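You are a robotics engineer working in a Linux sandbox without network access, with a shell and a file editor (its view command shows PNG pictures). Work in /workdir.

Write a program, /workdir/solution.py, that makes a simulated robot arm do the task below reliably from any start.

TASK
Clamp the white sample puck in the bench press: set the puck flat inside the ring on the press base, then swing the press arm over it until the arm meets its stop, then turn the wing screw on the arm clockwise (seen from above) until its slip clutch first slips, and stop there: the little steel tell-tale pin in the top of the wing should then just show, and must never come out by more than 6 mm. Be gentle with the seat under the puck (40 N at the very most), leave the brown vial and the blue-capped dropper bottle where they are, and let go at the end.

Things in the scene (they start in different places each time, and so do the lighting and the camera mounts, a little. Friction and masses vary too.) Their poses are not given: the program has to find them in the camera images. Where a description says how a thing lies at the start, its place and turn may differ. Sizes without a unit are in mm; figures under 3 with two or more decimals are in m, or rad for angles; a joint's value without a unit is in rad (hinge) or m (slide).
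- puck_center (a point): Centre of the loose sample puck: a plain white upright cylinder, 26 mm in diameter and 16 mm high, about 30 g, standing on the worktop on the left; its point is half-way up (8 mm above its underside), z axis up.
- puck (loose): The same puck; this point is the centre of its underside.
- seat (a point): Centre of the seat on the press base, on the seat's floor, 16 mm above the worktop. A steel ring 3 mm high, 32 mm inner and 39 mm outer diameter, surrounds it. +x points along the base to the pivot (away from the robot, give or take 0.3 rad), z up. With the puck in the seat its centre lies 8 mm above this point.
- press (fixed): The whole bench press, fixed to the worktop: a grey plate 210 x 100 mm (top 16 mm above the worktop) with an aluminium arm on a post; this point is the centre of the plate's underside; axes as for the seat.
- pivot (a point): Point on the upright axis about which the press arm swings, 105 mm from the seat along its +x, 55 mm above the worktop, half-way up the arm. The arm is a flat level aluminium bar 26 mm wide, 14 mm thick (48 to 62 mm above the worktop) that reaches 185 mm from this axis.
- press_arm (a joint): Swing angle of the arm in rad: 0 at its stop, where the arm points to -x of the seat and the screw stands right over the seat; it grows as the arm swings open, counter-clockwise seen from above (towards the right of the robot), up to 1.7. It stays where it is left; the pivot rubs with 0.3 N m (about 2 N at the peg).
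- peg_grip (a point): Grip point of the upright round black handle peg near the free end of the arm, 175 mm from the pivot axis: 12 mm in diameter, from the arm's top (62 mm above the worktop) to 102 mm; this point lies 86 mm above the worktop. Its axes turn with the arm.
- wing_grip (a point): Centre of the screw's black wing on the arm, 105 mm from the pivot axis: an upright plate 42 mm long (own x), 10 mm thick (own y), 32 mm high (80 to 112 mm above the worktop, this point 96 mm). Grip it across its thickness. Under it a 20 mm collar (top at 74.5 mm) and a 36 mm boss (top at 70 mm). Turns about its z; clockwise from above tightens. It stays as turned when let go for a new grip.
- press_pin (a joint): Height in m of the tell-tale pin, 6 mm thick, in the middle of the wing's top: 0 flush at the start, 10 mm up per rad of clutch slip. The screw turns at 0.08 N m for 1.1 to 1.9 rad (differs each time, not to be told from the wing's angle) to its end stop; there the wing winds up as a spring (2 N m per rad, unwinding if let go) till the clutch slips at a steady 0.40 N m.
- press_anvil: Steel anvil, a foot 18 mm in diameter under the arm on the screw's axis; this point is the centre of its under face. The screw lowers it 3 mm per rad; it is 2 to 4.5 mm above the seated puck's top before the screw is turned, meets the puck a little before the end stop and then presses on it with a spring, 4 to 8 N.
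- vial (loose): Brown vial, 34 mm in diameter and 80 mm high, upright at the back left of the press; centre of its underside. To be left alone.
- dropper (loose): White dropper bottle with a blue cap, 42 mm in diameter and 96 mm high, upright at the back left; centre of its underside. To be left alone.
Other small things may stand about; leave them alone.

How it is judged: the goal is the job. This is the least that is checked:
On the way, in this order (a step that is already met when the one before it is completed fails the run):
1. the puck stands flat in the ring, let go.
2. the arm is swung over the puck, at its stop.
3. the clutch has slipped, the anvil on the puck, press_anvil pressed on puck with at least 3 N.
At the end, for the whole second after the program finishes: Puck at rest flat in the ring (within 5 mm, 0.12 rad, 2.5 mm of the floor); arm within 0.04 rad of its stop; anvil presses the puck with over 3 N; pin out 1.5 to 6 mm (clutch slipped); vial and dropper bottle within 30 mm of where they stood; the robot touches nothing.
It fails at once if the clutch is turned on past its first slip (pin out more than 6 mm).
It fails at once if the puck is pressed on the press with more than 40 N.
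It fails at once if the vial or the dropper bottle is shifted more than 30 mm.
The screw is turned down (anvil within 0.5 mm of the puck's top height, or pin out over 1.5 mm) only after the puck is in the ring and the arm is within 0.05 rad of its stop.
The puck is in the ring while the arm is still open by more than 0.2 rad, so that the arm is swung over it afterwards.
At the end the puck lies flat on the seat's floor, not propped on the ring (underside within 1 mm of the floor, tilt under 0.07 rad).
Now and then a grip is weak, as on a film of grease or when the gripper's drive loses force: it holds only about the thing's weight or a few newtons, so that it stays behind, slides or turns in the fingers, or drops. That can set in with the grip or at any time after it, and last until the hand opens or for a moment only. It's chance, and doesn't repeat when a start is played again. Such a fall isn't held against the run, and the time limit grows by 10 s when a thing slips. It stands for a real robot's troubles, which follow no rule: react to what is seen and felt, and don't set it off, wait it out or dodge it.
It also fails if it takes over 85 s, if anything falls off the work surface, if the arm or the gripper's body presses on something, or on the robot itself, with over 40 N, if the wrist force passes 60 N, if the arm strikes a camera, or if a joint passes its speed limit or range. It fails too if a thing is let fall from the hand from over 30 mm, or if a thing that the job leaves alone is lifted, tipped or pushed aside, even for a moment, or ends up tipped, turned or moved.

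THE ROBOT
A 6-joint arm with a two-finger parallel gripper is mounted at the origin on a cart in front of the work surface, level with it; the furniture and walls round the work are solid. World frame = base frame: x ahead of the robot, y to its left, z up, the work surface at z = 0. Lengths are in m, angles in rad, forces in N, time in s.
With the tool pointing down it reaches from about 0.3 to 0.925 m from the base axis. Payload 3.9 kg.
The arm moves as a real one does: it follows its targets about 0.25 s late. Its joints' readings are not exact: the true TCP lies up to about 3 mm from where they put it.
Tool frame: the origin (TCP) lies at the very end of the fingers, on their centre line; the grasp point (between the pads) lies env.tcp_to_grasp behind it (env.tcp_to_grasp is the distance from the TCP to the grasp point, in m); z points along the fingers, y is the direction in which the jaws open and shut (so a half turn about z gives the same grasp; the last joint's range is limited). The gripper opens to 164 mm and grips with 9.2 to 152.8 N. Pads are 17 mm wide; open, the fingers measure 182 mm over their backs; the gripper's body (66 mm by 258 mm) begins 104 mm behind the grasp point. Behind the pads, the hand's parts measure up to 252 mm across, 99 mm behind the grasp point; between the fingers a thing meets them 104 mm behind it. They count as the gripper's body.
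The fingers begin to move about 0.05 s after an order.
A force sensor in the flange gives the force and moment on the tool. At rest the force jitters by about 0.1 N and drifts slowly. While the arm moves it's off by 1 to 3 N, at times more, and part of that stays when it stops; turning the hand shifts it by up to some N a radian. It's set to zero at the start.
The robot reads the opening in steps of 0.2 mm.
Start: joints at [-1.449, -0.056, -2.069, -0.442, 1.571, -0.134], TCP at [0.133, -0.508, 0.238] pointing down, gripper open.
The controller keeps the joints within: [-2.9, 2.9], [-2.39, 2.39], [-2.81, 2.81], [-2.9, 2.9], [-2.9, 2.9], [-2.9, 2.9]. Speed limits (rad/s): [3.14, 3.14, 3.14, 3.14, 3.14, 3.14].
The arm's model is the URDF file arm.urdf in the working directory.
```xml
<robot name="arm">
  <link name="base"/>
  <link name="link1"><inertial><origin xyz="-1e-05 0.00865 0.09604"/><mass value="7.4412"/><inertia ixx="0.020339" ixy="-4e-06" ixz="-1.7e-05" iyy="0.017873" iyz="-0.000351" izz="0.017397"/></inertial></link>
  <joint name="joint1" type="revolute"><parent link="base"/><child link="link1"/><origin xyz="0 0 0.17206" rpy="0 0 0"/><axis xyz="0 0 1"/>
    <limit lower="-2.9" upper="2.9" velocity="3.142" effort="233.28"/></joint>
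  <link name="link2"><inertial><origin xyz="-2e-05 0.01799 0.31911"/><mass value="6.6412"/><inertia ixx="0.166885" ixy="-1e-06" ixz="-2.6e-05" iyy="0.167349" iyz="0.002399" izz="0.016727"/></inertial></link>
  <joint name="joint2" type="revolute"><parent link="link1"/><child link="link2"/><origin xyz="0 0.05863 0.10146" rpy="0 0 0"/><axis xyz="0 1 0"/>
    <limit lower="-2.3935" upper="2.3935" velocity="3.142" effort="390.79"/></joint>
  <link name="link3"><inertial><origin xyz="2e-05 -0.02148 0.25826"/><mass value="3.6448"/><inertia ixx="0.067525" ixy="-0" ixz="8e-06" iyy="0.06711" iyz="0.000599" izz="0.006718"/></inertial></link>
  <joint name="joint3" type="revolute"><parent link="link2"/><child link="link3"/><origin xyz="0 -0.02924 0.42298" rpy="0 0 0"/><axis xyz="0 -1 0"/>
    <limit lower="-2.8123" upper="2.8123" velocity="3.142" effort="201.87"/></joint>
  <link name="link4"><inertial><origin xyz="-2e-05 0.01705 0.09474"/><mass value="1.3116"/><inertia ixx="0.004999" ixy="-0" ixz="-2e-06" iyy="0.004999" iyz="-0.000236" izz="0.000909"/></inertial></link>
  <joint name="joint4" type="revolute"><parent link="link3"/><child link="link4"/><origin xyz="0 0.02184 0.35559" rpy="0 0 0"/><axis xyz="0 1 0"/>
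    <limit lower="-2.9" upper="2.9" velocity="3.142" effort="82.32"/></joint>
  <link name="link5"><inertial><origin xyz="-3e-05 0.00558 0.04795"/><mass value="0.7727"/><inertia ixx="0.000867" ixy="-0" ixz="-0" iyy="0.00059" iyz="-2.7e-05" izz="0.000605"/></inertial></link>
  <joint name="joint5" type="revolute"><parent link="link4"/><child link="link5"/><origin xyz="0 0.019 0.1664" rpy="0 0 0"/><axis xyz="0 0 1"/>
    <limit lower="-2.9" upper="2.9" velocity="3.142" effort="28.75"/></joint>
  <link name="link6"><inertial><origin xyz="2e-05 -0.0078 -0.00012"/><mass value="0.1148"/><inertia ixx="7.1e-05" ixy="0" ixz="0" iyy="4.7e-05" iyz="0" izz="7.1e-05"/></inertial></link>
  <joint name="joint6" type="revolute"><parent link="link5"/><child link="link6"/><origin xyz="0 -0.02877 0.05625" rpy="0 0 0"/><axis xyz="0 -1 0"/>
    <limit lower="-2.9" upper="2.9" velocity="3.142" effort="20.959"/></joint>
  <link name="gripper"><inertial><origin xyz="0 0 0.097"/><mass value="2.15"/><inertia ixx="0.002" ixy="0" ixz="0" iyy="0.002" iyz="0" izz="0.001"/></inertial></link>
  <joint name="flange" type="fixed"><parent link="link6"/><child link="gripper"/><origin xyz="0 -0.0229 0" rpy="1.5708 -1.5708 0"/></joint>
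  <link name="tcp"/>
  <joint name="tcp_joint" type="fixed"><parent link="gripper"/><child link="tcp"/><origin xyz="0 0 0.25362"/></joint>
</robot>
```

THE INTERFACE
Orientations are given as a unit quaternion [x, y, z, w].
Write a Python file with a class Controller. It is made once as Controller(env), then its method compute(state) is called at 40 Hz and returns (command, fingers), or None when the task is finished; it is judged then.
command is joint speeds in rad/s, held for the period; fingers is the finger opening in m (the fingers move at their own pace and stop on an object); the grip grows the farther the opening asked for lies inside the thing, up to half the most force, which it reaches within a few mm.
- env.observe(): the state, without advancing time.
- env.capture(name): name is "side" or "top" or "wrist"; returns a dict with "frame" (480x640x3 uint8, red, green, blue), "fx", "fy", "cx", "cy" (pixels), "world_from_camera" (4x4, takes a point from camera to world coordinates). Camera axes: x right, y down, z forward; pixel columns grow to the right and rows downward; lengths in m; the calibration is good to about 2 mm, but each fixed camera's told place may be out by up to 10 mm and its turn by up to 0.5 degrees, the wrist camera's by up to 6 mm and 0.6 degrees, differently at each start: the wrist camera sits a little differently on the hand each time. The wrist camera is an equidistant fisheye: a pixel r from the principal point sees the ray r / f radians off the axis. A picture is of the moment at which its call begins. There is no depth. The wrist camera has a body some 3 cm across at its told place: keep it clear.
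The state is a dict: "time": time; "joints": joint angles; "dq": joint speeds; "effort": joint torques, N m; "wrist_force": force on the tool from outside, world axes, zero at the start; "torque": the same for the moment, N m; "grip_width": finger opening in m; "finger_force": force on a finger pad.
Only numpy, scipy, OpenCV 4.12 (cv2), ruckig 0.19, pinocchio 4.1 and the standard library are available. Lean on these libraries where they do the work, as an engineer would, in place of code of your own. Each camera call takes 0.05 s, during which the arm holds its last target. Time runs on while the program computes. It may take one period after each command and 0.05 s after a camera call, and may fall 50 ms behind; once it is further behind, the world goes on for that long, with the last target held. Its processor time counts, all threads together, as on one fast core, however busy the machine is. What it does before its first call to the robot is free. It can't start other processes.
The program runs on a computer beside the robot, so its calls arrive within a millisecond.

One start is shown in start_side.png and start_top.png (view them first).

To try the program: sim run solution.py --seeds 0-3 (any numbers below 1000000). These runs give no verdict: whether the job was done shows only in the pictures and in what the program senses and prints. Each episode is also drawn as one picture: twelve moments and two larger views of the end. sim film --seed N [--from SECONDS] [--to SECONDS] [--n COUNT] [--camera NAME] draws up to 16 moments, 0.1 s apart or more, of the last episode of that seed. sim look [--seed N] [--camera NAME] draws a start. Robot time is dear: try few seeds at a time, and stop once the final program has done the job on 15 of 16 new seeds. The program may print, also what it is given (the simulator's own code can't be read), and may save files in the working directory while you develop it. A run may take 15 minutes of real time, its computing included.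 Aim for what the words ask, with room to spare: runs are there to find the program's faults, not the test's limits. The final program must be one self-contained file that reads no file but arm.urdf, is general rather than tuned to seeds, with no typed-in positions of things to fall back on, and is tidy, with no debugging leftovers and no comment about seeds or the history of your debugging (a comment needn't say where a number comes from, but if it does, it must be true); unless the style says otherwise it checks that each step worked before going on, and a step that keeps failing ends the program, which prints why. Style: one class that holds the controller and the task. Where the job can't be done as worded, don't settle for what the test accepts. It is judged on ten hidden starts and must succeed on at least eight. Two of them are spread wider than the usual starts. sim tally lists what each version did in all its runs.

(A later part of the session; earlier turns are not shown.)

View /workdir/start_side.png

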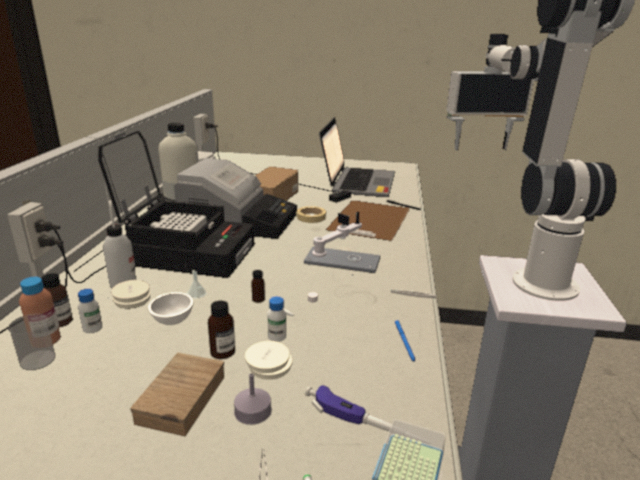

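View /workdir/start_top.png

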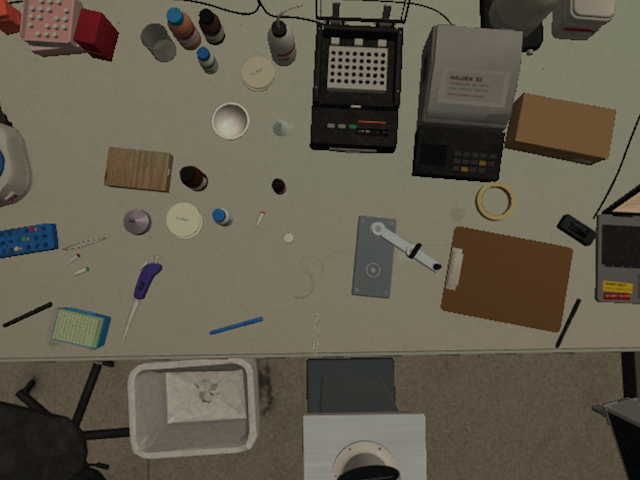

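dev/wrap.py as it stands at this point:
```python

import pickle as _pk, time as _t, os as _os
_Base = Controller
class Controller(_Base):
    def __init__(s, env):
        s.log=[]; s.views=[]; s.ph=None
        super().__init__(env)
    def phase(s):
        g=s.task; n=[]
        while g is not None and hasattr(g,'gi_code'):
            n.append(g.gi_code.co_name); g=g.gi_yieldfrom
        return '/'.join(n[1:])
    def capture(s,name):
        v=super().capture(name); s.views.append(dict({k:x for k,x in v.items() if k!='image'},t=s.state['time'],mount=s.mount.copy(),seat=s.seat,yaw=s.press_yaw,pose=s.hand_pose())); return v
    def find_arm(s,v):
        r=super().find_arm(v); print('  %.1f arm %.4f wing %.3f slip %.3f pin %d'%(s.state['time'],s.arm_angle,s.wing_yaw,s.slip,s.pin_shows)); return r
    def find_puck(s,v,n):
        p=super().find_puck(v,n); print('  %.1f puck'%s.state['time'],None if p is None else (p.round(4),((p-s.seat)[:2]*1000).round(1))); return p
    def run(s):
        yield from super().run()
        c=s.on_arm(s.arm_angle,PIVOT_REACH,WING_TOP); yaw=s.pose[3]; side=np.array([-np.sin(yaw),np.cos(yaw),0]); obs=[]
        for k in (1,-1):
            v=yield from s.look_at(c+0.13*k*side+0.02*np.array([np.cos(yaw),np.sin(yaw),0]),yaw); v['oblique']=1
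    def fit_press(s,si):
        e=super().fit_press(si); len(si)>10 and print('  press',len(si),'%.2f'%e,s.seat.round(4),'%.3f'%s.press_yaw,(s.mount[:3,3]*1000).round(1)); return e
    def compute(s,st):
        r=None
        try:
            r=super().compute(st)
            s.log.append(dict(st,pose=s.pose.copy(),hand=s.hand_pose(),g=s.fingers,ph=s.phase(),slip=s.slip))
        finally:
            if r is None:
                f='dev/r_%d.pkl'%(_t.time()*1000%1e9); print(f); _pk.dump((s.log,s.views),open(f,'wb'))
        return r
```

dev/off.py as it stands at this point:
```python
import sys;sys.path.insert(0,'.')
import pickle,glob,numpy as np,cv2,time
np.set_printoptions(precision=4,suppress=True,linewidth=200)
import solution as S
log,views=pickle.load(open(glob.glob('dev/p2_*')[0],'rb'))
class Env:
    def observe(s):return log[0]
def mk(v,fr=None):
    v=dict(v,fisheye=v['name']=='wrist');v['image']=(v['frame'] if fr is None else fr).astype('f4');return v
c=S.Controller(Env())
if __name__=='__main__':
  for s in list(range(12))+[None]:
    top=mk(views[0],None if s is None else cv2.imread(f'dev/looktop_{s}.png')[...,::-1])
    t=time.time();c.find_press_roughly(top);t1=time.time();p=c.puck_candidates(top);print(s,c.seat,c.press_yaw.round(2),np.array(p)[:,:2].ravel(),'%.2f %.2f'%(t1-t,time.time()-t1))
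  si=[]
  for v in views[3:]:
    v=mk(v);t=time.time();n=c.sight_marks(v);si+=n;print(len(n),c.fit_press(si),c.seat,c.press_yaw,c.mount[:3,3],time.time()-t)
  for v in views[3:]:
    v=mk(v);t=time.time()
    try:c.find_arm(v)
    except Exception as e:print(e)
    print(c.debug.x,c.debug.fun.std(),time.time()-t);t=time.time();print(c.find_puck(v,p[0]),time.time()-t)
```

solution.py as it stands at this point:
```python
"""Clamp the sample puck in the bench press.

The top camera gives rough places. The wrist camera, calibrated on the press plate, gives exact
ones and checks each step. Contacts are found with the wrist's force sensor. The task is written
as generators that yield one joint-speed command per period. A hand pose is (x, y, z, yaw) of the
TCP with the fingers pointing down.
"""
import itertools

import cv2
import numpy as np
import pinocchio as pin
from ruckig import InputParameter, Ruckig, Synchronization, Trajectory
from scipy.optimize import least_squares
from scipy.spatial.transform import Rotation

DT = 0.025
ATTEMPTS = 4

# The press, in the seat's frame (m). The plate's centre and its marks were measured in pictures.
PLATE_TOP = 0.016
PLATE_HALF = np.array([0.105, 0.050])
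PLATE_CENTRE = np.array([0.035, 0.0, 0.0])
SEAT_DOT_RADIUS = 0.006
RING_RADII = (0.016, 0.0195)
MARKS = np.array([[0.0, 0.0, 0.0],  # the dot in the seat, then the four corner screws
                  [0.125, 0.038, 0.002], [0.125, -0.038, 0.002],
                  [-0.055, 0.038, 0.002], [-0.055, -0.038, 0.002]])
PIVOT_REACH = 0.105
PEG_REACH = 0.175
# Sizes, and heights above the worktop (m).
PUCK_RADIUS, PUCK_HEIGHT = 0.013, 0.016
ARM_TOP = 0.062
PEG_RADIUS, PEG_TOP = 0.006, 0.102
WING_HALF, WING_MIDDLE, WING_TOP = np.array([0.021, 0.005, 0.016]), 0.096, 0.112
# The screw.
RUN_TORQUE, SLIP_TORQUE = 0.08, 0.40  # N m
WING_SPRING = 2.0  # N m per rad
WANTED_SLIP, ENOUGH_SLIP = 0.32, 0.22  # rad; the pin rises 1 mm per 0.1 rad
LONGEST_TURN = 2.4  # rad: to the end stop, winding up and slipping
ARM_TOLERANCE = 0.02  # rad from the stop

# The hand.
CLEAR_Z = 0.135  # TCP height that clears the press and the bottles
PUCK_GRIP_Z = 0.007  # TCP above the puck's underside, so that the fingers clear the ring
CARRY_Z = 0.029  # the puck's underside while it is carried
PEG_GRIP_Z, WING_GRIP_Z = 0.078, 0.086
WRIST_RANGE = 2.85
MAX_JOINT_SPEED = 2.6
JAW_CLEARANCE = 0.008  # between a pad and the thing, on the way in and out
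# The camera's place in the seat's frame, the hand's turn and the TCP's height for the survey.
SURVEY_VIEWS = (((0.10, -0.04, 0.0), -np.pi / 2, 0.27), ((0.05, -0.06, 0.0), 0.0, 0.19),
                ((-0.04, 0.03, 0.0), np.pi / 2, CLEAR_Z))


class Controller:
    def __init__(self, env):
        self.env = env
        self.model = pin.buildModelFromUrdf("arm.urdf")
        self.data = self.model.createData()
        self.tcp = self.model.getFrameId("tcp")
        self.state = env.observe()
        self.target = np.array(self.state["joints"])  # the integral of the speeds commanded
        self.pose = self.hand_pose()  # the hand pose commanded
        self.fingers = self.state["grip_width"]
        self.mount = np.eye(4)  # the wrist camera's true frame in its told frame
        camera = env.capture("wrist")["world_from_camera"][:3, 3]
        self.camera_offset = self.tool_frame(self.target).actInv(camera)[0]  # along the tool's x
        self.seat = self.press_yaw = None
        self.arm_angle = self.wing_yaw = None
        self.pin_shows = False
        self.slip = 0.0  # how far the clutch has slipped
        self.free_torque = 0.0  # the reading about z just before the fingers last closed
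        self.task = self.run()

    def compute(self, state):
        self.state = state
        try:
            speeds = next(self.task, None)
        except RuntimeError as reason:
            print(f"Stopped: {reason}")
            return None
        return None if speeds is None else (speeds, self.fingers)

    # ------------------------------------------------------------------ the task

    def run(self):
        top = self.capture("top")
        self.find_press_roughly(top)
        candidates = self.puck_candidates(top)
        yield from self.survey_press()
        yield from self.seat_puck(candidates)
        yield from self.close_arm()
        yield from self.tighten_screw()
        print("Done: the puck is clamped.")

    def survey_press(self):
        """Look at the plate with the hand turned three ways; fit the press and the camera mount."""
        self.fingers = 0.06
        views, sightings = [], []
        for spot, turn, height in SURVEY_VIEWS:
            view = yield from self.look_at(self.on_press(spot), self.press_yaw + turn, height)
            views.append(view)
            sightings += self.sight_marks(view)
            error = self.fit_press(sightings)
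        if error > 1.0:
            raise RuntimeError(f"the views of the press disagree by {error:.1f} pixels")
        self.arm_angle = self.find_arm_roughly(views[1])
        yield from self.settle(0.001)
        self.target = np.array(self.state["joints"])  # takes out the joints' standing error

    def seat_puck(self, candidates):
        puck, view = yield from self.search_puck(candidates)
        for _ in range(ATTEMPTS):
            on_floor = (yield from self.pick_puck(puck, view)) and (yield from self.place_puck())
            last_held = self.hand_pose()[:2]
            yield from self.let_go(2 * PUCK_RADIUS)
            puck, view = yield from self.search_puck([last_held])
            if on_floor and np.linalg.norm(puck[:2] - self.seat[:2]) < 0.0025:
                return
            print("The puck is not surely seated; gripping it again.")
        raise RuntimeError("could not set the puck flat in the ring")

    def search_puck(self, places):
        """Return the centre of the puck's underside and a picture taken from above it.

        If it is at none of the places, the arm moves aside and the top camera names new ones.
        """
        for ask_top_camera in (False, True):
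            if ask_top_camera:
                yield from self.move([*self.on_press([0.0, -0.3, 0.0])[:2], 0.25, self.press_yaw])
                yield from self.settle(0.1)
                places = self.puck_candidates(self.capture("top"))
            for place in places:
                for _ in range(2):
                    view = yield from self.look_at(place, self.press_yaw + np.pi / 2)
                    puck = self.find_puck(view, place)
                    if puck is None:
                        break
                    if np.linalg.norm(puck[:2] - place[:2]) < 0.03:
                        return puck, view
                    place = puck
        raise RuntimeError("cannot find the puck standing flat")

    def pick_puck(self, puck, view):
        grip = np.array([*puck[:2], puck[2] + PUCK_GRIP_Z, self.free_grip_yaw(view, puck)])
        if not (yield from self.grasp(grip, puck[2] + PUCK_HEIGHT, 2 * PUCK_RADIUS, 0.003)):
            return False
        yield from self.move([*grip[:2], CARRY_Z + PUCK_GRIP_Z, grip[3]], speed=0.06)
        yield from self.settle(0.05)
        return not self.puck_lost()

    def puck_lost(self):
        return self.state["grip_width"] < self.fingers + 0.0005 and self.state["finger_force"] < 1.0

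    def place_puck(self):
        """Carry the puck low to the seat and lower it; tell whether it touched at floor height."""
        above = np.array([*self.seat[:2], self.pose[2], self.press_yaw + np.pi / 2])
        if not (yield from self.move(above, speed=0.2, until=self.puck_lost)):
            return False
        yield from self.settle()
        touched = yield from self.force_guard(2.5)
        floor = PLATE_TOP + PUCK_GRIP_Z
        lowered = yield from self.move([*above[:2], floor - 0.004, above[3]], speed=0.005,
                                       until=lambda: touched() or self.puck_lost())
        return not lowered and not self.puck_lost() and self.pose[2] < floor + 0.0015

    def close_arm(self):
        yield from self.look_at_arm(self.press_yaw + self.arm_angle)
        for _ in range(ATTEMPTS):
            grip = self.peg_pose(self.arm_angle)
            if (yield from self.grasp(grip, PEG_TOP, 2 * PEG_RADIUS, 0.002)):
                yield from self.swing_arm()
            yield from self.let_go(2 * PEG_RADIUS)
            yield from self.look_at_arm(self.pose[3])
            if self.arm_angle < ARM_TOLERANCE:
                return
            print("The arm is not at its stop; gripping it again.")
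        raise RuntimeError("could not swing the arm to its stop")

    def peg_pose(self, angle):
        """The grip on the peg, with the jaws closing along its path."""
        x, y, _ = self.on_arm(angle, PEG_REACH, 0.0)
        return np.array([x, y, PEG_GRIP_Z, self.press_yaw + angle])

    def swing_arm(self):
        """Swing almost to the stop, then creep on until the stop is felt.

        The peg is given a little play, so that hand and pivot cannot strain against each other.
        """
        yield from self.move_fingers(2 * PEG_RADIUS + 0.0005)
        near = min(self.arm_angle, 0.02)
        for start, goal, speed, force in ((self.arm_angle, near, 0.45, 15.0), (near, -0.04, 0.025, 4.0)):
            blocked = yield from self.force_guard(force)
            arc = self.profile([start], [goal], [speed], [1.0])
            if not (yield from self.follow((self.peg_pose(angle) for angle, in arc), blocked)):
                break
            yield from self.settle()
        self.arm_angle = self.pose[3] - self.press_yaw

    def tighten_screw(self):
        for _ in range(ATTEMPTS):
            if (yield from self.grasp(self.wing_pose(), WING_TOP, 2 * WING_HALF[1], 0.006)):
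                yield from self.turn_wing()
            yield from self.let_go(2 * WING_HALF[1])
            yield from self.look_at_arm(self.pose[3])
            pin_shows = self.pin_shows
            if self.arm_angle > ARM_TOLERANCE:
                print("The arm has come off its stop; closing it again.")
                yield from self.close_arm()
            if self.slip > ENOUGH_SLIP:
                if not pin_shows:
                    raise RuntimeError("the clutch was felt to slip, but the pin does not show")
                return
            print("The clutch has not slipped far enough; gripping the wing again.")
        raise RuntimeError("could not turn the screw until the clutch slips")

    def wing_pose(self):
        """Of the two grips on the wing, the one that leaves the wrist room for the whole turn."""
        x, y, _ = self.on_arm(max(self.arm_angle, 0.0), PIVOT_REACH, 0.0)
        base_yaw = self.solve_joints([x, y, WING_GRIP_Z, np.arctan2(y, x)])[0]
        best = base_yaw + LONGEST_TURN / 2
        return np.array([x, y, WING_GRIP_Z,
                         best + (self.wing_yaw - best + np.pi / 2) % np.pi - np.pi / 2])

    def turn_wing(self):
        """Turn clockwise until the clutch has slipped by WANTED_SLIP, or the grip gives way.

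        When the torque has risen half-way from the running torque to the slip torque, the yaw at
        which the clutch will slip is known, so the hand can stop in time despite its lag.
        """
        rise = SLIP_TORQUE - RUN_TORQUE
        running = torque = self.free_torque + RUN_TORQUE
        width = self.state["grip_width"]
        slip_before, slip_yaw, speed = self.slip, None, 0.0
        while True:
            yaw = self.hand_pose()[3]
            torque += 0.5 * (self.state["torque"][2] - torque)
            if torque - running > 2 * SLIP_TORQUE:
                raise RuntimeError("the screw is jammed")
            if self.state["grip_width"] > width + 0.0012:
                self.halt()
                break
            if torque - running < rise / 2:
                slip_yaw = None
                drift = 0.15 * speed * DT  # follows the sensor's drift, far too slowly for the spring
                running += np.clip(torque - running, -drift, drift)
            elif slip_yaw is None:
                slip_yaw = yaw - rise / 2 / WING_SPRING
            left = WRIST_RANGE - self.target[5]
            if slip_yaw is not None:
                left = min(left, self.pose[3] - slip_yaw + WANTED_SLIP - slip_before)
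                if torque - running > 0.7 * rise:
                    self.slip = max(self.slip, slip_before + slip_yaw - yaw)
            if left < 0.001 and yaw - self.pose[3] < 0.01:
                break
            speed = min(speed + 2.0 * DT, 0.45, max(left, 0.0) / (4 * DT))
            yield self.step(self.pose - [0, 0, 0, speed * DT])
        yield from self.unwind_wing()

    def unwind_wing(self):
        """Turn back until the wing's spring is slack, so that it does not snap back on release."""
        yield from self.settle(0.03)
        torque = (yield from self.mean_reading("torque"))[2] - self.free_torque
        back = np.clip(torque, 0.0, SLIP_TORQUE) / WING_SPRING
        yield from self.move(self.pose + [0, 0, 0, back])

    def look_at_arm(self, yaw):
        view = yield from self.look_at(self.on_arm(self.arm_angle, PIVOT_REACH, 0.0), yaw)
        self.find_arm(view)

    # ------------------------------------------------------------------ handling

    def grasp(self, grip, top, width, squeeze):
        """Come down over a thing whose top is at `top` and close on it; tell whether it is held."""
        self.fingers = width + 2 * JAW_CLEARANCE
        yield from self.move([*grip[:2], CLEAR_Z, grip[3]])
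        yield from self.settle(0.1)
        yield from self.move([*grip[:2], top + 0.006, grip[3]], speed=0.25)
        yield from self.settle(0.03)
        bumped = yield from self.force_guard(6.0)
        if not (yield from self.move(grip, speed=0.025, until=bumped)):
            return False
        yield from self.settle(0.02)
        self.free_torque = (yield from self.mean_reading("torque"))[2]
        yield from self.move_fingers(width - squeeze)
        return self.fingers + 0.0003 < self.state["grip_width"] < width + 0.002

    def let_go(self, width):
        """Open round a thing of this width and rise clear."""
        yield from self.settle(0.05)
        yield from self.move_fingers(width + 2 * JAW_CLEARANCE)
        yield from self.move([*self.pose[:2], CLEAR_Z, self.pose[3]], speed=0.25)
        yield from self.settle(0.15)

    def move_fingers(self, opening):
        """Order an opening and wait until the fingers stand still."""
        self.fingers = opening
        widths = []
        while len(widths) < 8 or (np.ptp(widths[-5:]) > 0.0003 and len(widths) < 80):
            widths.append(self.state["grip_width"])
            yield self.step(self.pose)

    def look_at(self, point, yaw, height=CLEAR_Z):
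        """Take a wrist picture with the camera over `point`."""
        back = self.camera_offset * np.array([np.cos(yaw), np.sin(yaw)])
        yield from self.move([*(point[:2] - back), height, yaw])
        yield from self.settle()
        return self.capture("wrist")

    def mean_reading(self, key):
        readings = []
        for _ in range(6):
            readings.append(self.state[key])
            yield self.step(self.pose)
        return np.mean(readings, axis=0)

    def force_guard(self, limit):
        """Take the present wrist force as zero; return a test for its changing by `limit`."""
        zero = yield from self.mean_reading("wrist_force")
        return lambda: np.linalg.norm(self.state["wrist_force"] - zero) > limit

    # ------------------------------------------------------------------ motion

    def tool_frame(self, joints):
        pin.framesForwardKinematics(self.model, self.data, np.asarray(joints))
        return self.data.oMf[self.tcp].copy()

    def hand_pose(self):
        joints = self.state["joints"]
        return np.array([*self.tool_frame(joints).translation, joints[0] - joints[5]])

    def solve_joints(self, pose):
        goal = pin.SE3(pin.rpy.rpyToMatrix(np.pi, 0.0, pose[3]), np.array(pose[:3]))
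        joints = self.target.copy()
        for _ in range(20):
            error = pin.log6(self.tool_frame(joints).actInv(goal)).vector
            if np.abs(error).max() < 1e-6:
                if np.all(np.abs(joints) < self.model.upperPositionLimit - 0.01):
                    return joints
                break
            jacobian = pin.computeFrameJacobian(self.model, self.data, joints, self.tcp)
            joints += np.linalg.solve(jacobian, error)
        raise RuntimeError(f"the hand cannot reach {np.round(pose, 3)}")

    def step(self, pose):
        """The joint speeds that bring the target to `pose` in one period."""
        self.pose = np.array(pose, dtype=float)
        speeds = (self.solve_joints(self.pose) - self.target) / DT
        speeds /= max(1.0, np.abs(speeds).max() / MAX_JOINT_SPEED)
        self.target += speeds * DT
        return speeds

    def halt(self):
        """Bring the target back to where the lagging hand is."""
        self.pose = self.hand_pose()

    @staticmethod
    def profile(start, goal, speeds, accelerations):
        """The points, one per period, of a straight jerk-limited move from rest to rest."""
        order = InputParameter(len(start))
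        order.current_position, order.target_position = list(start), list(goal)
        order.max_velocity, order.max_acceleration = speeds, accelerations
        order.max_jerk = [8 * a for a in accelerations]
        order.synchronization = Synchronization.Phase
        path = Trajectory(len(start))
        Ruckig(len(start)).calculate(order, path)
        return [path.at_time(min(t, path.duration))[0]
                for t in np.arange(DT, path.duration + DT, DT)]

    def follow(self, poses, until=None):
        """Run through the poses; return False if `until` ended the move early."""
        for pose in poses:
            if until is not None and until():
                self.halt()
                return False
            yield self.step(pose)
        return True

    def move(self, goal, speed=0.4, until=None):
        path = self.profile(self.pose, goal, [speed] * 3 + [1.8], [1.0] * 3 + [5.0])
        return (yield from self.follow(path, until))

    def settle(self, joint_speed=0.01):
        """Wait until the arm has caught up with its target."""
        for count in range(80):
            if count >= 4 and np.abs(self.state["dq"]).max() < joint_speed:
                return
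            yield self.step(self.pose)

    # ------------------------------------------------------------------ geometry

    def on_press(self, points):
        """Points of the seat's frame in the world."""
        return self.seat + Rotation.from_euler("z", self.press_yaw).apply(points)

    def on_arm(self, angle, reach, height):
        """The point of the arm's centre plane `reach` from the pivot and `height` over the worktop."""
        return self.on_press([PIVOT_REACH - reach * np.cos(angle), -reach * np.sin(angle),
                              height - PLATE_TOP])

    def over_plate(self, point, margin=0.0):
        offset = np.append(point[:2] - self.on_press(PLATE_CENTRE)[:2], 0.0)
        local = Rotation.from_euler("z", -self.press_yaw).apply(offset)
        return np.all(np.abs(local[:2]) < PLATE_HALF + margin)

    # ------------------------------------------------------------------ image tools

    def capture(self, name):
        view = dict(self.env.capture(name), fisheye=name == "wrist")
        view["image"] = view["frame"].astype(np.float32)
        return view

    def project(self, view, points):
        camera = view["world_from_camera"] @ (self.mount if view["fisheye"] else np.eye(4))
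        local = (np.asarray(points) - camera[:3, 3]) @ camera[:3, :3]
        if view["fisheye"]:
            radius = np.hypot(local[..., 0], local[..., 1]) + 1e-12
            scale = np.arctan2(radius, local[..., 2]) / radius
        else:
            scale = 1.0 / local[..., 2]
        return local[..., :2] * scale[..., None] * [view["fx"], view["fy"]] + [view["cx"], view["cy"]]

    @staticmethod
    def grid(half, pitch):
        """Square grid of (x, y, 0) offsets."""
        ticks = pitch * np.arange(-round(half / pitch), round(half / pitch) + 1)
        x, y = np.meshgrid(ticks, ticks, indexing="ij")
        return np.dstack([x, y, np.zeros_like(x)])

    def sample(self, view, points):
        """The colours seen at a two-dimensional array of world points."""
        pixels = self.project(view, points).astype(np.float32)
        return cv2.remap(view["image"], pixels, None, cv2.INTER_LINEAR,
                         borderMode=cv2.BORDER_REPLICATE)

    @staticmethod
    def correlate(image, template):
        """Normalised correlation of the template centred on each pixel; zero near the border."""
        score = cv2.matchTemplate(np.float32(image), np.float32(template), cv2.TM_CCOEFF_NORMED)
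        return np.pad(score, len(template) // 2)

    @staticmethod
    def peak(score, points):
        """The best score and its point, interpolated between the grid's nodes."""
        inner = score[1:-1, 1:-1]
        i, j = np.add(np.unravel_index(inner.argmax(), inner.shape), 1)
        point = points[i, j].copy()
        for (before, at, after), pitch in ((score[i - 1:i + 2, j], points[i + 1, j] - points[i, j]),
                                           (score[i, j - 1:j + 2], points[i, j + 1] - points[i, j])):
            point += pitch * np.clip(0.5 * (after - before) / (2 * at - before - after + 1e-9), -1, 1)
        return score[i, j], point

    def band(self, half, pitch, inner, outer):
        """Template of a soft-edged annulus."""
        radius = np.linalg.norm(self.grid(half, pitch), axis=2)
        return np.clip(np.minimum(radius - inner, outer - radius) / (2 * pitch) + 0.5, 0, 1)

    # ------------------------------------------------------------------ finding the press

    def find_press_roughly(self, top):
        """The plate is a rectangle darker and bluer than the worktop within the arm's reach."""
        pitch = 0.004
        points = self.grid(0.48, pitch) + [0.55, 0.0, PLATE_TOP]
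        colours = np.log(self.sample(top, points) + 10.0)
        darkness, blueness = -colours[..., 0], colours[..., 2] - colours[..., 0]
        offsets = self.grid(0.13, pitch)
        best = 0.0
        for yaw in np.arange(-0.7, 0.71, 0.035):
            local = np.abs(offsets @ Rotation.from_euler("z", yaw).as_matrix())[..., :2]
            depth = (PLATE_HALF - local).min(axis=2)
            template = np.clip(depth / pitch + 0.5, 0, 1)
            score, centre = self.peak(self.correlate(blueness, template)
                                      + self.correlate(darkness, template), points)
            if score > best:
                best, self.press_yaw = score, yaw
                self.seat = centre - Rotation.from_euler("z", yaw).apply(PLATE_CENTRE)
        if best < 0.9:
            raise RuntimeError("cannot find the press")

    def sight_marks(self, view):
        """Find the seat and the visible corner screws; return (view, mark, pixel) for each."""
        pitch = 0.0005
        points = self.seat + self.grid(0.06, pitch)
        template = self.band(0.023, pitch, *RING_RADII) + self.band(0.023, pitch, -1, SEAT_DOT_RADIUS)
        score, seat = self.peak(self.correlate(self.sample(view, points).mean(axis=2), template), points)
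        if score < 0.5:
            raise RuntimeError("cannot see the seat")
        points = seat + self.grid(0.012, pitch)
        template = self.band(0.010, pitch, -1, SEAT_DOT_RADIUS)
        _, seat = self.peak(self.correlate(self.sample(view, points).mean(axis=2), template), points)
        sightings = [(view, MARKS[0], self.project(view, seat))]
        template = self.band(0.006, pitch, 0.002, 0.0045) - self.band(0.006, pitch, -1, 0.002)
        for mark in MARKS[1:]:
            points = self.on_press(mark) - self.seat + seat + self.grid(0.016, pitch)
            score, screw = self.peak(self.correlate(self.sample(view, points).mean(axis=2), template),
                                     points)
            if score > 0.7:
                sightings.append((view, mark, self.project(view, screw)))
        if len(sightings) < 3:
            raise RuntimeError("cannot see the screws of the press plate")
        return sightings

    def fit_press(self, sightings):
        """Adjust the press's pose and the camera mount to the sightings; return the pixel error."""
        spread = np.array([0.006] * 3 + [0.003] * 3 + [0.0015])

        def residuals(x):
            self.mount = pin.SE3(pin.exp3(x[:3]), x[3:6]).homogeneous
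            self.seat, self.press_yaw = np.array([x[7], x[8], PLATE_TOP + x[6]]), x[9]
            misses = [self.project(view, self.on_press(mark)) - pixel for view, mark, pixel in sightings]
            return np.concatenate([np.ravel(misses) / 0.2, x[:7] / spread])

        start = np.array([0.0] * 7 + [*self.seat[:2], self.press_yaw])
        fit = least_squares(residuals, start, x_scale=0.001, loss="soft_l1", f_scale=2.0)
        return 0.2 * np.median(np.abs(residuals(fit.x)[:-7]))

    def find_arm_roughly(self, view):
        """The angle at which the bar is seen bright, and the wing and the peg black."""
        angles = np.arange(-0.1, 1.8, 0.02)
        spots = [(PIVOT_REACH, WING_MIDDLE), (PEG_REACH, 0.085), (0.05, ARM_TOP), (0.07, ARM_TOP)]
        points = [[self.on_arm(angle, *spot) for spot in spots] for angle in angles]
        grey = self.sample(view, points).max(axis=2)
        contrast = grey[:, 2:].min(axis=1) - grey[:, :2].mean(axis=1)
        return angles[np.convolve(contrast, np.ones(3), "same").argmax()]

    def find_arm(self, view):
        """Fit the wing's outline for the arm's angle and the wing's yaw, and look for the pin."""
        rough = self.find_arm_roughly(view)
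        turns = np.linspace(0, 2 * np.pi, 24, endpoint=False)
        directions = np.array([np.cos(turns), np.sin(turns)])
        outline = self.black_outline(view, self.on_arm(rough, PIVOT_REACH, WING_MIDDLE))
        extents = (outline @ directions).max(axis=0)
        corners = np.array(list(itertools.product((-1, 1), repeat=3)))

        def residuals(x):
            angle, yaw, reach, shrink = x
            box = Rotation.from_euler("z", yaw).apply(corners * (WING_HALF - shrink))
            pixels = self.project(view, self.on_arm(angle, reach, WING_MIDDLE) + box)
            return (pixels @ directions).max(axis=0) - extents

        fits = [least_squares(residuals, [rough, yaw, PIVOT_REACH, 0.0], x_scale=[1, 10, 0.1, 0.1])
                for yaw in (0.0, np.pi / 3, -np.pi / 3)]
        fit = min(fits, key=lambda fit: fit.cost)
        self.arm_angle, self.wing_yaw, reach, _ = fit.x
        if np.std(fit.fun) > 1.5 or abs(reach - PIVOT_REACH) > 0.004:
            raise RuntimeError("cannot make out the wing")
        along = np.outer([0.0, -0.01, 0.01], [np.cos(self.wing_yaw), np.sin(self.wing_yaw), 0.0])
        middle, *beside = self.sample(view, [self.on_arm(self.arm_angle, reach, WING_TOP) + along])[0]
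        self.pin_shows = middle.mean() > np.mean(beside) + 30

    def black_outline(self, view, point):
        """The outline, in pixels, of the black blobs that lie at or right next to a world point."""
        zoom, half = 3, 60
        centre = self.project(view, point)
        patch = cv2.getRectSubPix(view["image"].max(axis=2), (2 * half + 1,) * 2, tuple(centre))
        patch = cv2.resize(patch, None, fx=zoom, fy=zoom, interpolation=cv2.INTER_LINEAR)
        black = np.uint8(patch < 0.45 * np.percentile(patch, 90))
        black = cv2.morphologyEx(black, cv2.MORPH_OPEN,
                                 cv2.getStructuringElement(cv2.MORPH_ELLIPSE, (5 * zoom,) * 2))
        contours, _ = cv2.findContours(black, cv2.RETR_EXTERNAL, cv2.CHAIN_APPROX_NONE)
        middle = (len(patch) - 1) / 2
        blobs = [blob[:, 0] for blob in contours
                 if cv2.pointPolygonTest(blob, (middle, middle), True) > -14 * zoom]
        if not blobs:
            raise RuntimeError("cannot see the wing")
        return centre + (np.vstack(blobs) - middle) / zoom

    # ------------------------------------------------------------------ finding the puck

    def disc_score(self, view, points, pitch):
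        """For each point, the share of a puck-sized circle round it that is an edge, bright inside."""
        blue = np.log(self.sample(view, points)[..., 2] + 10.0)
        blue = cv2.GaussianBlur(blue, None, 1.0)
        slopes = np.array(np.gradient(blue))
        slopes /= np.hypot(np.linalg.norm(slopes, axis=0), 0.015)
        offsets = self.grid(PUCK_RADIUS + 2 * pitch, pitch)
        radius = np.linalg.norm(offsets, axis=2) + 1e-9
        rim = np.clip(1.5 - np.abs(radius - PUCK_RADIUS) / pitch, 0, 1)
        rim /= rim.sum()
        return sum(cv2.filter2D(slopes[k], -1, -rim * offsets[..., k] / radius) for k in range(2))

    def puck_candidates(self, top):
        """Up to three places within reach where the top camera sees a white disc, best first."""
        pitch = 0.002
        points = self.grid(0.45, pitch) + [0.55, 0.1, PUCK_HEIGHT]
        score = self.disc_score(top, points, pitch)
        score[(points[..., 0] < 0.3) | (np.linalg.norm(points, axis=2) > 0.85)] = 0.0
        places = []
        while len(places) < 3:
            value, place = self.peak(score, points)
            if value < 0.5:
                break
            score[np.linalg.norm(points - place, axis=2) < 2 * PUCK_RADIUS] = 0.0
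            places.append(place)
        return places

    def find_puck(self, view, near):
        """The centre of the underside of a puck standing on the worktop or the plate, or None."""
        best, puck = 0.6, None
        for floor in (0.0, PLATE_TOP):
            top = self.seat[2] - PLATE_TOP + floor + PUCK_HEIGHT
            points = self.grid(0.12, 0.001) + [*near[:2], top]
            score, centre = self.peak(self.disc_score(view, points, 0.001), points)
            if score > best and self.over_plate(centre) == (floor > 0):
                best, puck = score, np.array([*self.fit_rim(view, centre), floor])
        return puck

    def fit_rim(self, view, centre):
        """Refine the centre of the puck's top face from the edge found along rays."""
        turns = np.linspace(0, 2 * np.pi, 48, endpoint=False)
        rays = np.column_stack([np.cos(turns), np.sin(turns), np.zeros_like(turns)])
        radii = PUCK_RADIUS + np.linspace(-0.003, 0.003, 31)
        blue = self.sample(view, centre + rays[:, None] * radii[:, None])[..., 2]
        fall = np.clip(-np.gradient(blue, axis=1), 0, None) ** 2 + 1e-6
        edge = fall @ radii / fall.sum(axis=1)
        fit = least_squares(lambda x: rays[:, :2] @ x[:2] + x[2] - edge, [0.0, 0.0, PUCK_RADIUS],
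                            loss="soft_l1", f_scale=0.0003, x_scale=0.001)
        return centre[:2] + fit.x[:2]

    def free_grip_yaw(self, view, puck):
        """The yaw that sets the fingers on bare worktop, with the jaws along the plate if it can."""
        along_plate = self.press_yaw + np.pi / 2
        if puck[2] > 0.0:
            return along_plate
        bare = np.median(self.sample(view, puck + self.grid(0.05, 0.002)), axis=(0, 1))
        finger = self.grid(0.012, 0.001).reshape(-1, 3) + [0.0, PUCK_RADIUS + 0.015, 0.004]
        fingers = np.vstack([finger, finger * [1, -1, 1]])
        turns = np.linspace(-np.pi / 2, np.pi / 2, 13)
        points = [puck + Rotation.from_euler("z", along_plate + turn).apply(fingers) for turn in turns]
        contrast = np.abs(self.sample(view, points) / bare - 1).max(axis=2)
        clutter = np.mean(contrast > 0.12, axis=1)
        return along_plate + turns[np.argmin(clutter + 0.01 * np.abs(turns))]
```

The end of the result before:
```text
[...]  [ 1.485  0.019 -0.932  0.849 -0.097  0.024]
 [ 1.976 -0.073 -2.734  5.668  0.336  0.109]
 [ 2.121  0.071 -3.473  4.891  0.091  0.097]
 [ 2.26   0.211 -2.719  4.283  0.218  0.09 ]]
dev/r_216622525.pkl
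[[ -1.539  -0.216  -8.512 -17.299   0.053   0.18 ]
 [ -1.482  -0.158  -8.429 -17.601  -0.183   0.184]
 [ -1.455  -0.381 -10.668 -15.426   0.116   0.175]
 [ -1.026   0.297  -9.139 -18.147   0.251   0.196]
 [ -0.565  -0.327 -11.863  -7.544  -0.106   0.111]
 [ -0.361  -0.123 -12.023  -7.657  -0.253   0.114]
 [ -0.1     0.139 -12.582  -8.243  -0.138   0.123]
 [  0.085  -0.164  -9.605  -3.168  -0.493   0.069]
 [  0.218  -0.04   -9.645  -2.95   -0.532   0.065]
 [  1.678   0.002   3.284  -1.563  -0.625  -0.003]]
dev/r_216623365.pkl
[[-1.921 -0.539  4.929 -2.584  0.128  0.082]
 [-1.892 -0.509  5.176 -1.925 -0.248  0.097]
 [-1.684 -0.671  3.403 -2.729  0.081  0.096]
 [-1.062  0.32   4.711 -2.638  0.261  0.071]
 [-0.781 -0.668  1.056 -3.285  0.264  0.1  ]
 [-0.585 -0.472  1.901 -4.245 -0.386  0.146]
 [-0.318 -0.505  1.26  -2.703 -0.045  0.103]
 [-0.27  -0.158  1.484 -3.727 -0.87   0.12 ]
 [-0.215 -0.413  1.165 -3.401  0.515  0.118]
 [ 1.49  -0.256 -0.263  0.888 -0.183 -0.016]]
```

```bash
cd /workdir; python3 - <<'E'
s=open('solution.py').read()
def R(a,b):
    global s
    assert s.count(a)==1,a
    s=s.replace(a,b)
def B(a,b,new):
    global s
    i=s.index(a);j=s.index(b,i);s=s[:i]+new+s[j:]
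R("        self.free_torque = 0.0  # the reading about z just before the fingers last closed\n","        self.free_lift = self.free_torque = 0.0  # the z readings just before the last grip\n")
R('''        self.free_torque = (yield from self.mean_reading("torque"))[2]
''','''        force, torque = yield from self.mean_wrench()
        self.free_lift, self.free_torque = force[2], torque[2]
''')
B("    def mean_reading","    def force_guard",'''    def mean_wrench(self):
        """The wrist's force and torque, averaged at rest."""
        readings = []
        for _ in range(6):
            readings.append([self.state["wrist_force"], self.state["torque"]])
            yield self.step(self.pose)
        return np.mean(readings, axis=0)

''')
R('zero = yield from self.mean_reading("wrist_force")','zero, _ = yield from self.mean_wrench()')
B("    def turn_wing","    def look_at_arm",'''    def turn_wing(self):
        """Turn clockwise until the clutch has slipped by WANTED_SLIP, or the grip gives way.

        When the torque has risen half-way from the running torque to the slip torque, the yaw at
        which the clutch will slip is known, so the hand can stop in time despite its lag. The hand
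        yields to vertical force, which keeps it from straining against the screw's bearing.
        """
        rise = SLIP_TORQUE - RUN_TORQUE
        running = torque = self.free_torque + RUN_TORQUE
        width = self.state["grip_width"]
        slip_before, slip_yaw, speed = self.slip, None, 0.0
        while True:
            yaw = self.hand_pose()[3]
            torque += 0.5 * (self.state["torque"][2] - torque)
            lift = self.state["wrist_force"][2] - self.free_lift
            pried_open = self.state["grip_width"] > width + 0.0012
            if pried_open or abs(lift) > 25.0 or torque - running > 2 * SLIP_TORQUE:
                self.halt()
                break
            if torque - running < rise / 4:
                slip_yaw = None
            elif torque - running > rise / 2 and slip_yaw is None:
                slip_yaw = yaw - rise / 2 / WING_SPRING
            left = WRIST_RANGE - self.target[5]
            if slip_yaw is None:
                drift = TORQUE_DRIFT * speed * DT
                running += np.clip(torque - running, -drift, drift)
            else:
                left = min(left, self.pose[3] - slip_yaw + WANTED_SLIP - slip_before)
                self.slip = max(self.slip, slip_before + slip_yaw - yaw)
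            if left < 0.001 and yaw - self.pose[3] < 0.01:
                break
            speed = min(speed + 2.0 * DT, 0.45, max(left, 0.0) / (4 * DT))
            yield self.step(self.pose + np.array([0.0, 0.0, YIELD_RATE * lift, -speed]) * DT)
        yield from self.unwind_wing()

    def unwind_wing(self):
        """Turn back until the wing's spring is slack, so that it does not snap back on release."""
        yield from self.settle(0.03)
        _, torque = yield from self.mean_wrench()
        back = np.clip(torque[2] - self.free_torque, 0.0, SLIP_TORQUE) / WING_SPRING
        yield from self.move(self.pose + [0.0, 0.0, 0.0, back])

''')
R("near, 0.45, 15.0)","near, 0.45, 25.0)")
R("MAX_JOINT_SPEED = 2.6\n","MAX_JOINT_SPEED = 2.6\nUPRIGHT_REACH = 0.37  # nearer to the base than this the hand leans, so that the elbow need not fold\nHAND_LENGTH = 0.3\nYIELD_RATE = 5e-5  # m/s per N\nTORQUE_DRIFT = 0.25  # N m per rad of turn that is put down to the sensor, not to the spring\n")
R('''        goal = pin.SE3(pin.rpy.rpyToMatrix(np.pi, 0.0, pose[3]), np.array(pose[:3]))
''','''        x, y, z, yaw = pose
        reach = np.hypot(x, y)
        lean = max(UPRIGHT_REACH - reach, 0.0) / HAND_LENGTH * np.array([-y, x, 0.0]) / reach
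        goal = pin.SE3(pin.exp3(lean) @ pin.rpy.rpyToMatrix(np.pi, 0.0, yaw), np.array([x, y, z]))
''')
open('solution.py','w').write(s)
w=open('dev/wrap.py').read()
w=w.replace("for k in (1,-1):","for k in (.10,-.10):").replace("c+0.13*k*side+0.02*np.array([np.cos(yaw),np.sin(yaw),0]),yaw)","c+k*np.array([np.cos(yaw),np.sin(yaw),0]),yaw,0.16)")
w=w.replace("(.10,-.10)","(.08,-.10)")
open('dev/wrap.py','w').write(w)
E
for s in $(seq 12 59); do p=$(sim look --seed $s --camera top | awk '{print $2}'); mv $p dev/looktop_$s.png; done
cat > dev/top.py <<'E'
import sys;sys.path.insert(0,'.')
import pickle,glob,numpy as np,cv2
np.set_printoptions(precision=3,suppress=True,linewidth=200)
import solution as S
log,views=pickle.load(open(glob.glob('dev/p2_*')[0],'rb'))
class Env:
    def observe(s):return log[0]
    def capture(s,n):return views[2]
c=S.Controller(Env());P=S.Controller.peak;sc=[]
def pk(a,b):
    r=P(a,b);sc.append(r[0]);return r
c.peak=pk;T=[]
for s in range(60):
    fr=cv2.imread(f'dev/looktop_{s}.png');top=dict(views[0],fisheye=False,image=fr[...,::-1].astype('f4'))
    sc.clear();c.find_press_roughly(top);b=max(sc);sc.clear();p=c.puck_candidates(top)
    print(s,c.seat[:2],'%.2f'%c.press_yaw,'score %.2f'%b,p[0][:2],np.array(sc))
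    for q,col in((c.seat,(0,0,255)),(c.on_press([.105,0,0]),(255,0,0)),(p[0],(0,255,0))):cv2.circle(fr,tuple(int(round(x)) for x in c.project(top,q)),9,col,1)
    T.append(fr[150:350,170:490])
cv2.imwrite('dev/m.png',np.vstack([np.hstack(T[i:i+6]) for i in range(12,60,6)]))
E
python3 dev/top.py
```

View /workdir/dev/m.png

```text
0 [0.526 0.034] -0.28 score 1.49 [0.582 0.323] [0.976 0.762 0.725]
1 [0.585 0.149] 0.18 score 1.68 [0.538 0.266] [0.948 0.751 0.725]
2 [0.522 0.039] -0.21 score 1.62 [0.541 0.235] [0.958 0.87  0.726]
3 [0.51  0.036] 0.00 score 1.65 [0.447 0.413] [0.961 0.844 0.729]
4 [0.472 0.037] -0.21 score 1.53 [0.456 0.463] [0.978 0.768 0.756]
5 [ 0.596 -0.056] -0.14 score 1.59 [0.509 0.351] [0.95  0.809 0.736]
6 [ 0.561 -0.04 ] -0.14 score 1.68 [0.584 0.333] [0.963 0.766 0.728]
7 [0.555 0.099] -0.17 score 1.61 [0.461 0.243] [0.972 0.744 0.717]
8 [0.429 0.045] 0.11 score 1.67 [0.445 0.156] [0.979 0.867 0.751]
9 [0.54  0.035] 0.07 score 1.52 [0.48  0.216] [0.976 0.788 0.754]
10 [ 0.483 -0.083] -0.17 score 1.41 [0.515 0.341] [0.965 0.827 0.738]
11 [ 0.576 -0.051] -0.28 score 1.51 [0.455 0.311] [0.949 0.81  0.718]
12 [0.582 0.019] -0.21 score 1.47 [0.573 0.24 ] [0.976 0.855 0.76 ]
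13 [ 0.479 -0.007] -0.14 score 1.64 [0.488 0.392] [0.966 0.752 0.724]
14 [0.5   0.049] 0.14 score 1.64 [0.51  0.343] [0.978 0.782 0.755]
15 [0.514 0.081] -0.24 score 1.75 [0.622 0.358] [0.976 0.71  0.679]
16 [ 0.607 -0.022] -0.10 score 1.56 [0.549 0.166] [0.981 0.856 0.779]
17 [ 0.544 -0.107] -0.10 score 1.52 [0.538 0.429] [0.932 0.75  0.73 ]
18 [0.538 0.016] -0.24 score 1.63 [0.502 0.301] [0.958 0.855 0.761]
19 [0.52  0.196] -0.24 score 1.69 [0.515 0.355] [0.96  0.838 0.771]
20 [ 0.515 -0.023] -0.03 score 1.77 [0.493 0.384] [0.966 0.723 0.699]
21 [0.584 0.048] -0.24 score 1.66 [0.533 0.384] [0.968 0.756 0.72 ]
22 [ 0.574 -0.017] 0.00 score 1.60 [0.532 0.342] [0.972 0.851 0.732]
23 [0.589 0.147] -0.24 score 1.63 [0.599 0.449] [0.92  0.807 0.739]
24 [ 0.588 -0.113] -0.03 score 1.55 [0.453 0.209] [0.968 0.745 0.72 ]
25 [ 0.536 -0.137] -0.14 score 1.09 [0.585 0.283] [0.909 0.823 0.757]
26 [0.462 0.011] 0.04 score 1.75 [0.585 0.23 ] [0.96  0.771 0.72 ]
27 [0.439 0.001] -0.14 score 1.68 [0.473 0.369] [0.937 0.734 0.692]
28 [0.552 0.047] -0.24 score 1.66 [0.603 0.226] [0.964 0.793 0.738]
29 [0.515 0.046] -0.17 score 1.66 [0.439 0.323] [0.961 0.821 0.729]
30 [ 0.48  -0.073] -0.03 score 1.57 [0.606 0.268] [0.977 0.815 0.787]
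31 [ 0.573 -0.116] -0.07 score 1.22 [0.517 0.397] [0.964 0.831 0.753]
32 [ 0.422 -0.057] -0.14 score 1.53 [0.533 0.422] [0.972 0.734 0.683]
33 [ 0.435 -0.042] -0.17 score 1.55 [0.459 0.367] [0.974 0.838 0.715]
34 [0.542 0.06 ] 0.04 score 1.71 [0.614 0.255] [0.97  0.752 0.715]
35 [ 0.578 -0.031] 0.14 score 1.64 [0.536 0.426] [0.964 0.821 0.712]
36 [ 0.472 -0.028] -0.10 score 1.70 [0.545 0.28 ] [0.969 0.771 0.731]
37 [ 0.486 -0.077] 0.04 score 1.41 [0.585 0.333] [0.964 0.795 0.753]
38 [0.525 0.016] 0.00 score 1.69 [0.431 0.205] [0.95  0.731 0.721]
39 [0.612 0.013] -0.14 score 1.63 [0.483 0.397] [0.962 0.77  0.742]
40 [ 0.502 -0.021] -0.28 score 1.72 [0.511 0.271] [0.968 0.774 0.728]
41 [0.554 0.014] 0.07 score 1.64 [0.441 0.4  ] [0.985 0.863 0.733]
42 [0.574 0.069] 0.00 score 1.71 [0.531 0.167] [0.968 0.734 0.73 ]
43 [ 0.443 -0.067] 0.11 score 1.60 [0.462 0.245] [0.968 0.822 0.809]
44 [ 0.574 -0.089] 0.18 score 1.61 [0.514 0.237] [0.951 0.831 0.735]
45 [0.575 0.068] 0.11 score 1.63 [0.486 0.218] [0.949 0.858 0.764]
46 [ 0.572 -0.017] 0.04 score 1.59 [0.493 0.328] [0.97  0.721 0.716]
47 [0.584 0.06 ] -0.21 score 1.48 [0.473 0.356] [0.98  0.783 0.759]
48 [ 0.502 -0.028] 0.04 score 1.60 [0.501 0.293] [0.979 0.815 0.772]
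49 [ 0.447 -0.083] -0.03 score 1.61 [0.493 0.381] [0.965 0.809 0.759]
50 [0.53  0.011] 0.14 score 1.55 [0.42  0.231] [0.946 0.827 0.729]
51 [ 0.465 -0.054] -0.14 score 1.52 [0.454 0.225] [0.966 0.794 0.741]
52 [ 0.6  -0.02] -0.28 score 1.45 [0.528 0.297] [0.965 0.745 0.732]
53 [ 0.466 -0.07 ] 0.11 score 1.47 [0.563 0.423] [0.962 0.862 0.759]
54 [ 0.539 -0.056] -0.03 score 1.68 [0.363 0.238] [0.977 0.84  0.708]
55 [0.574 0.009] -0.14 score 1.64 [0.459 0.235] [0.972 0.755 0.743]
56 [ 0.572 -0.03 ] 0.07 score 1.62 [0.523 0.373] [0.971 0.794 0.759]
57 [ 0.577 -0.108] -0.10 score 1.52 [0.556 0.273] [0.972 0.784 0.758]
58 [0.529 0.132] -0.21 score 1.69 [0.388 0.252] [0.956 0.76  0.711]
59 [0.407 0.033] -0.10 score 1.67 [0.456 0.319] [0.974 0.704 0.703]
```

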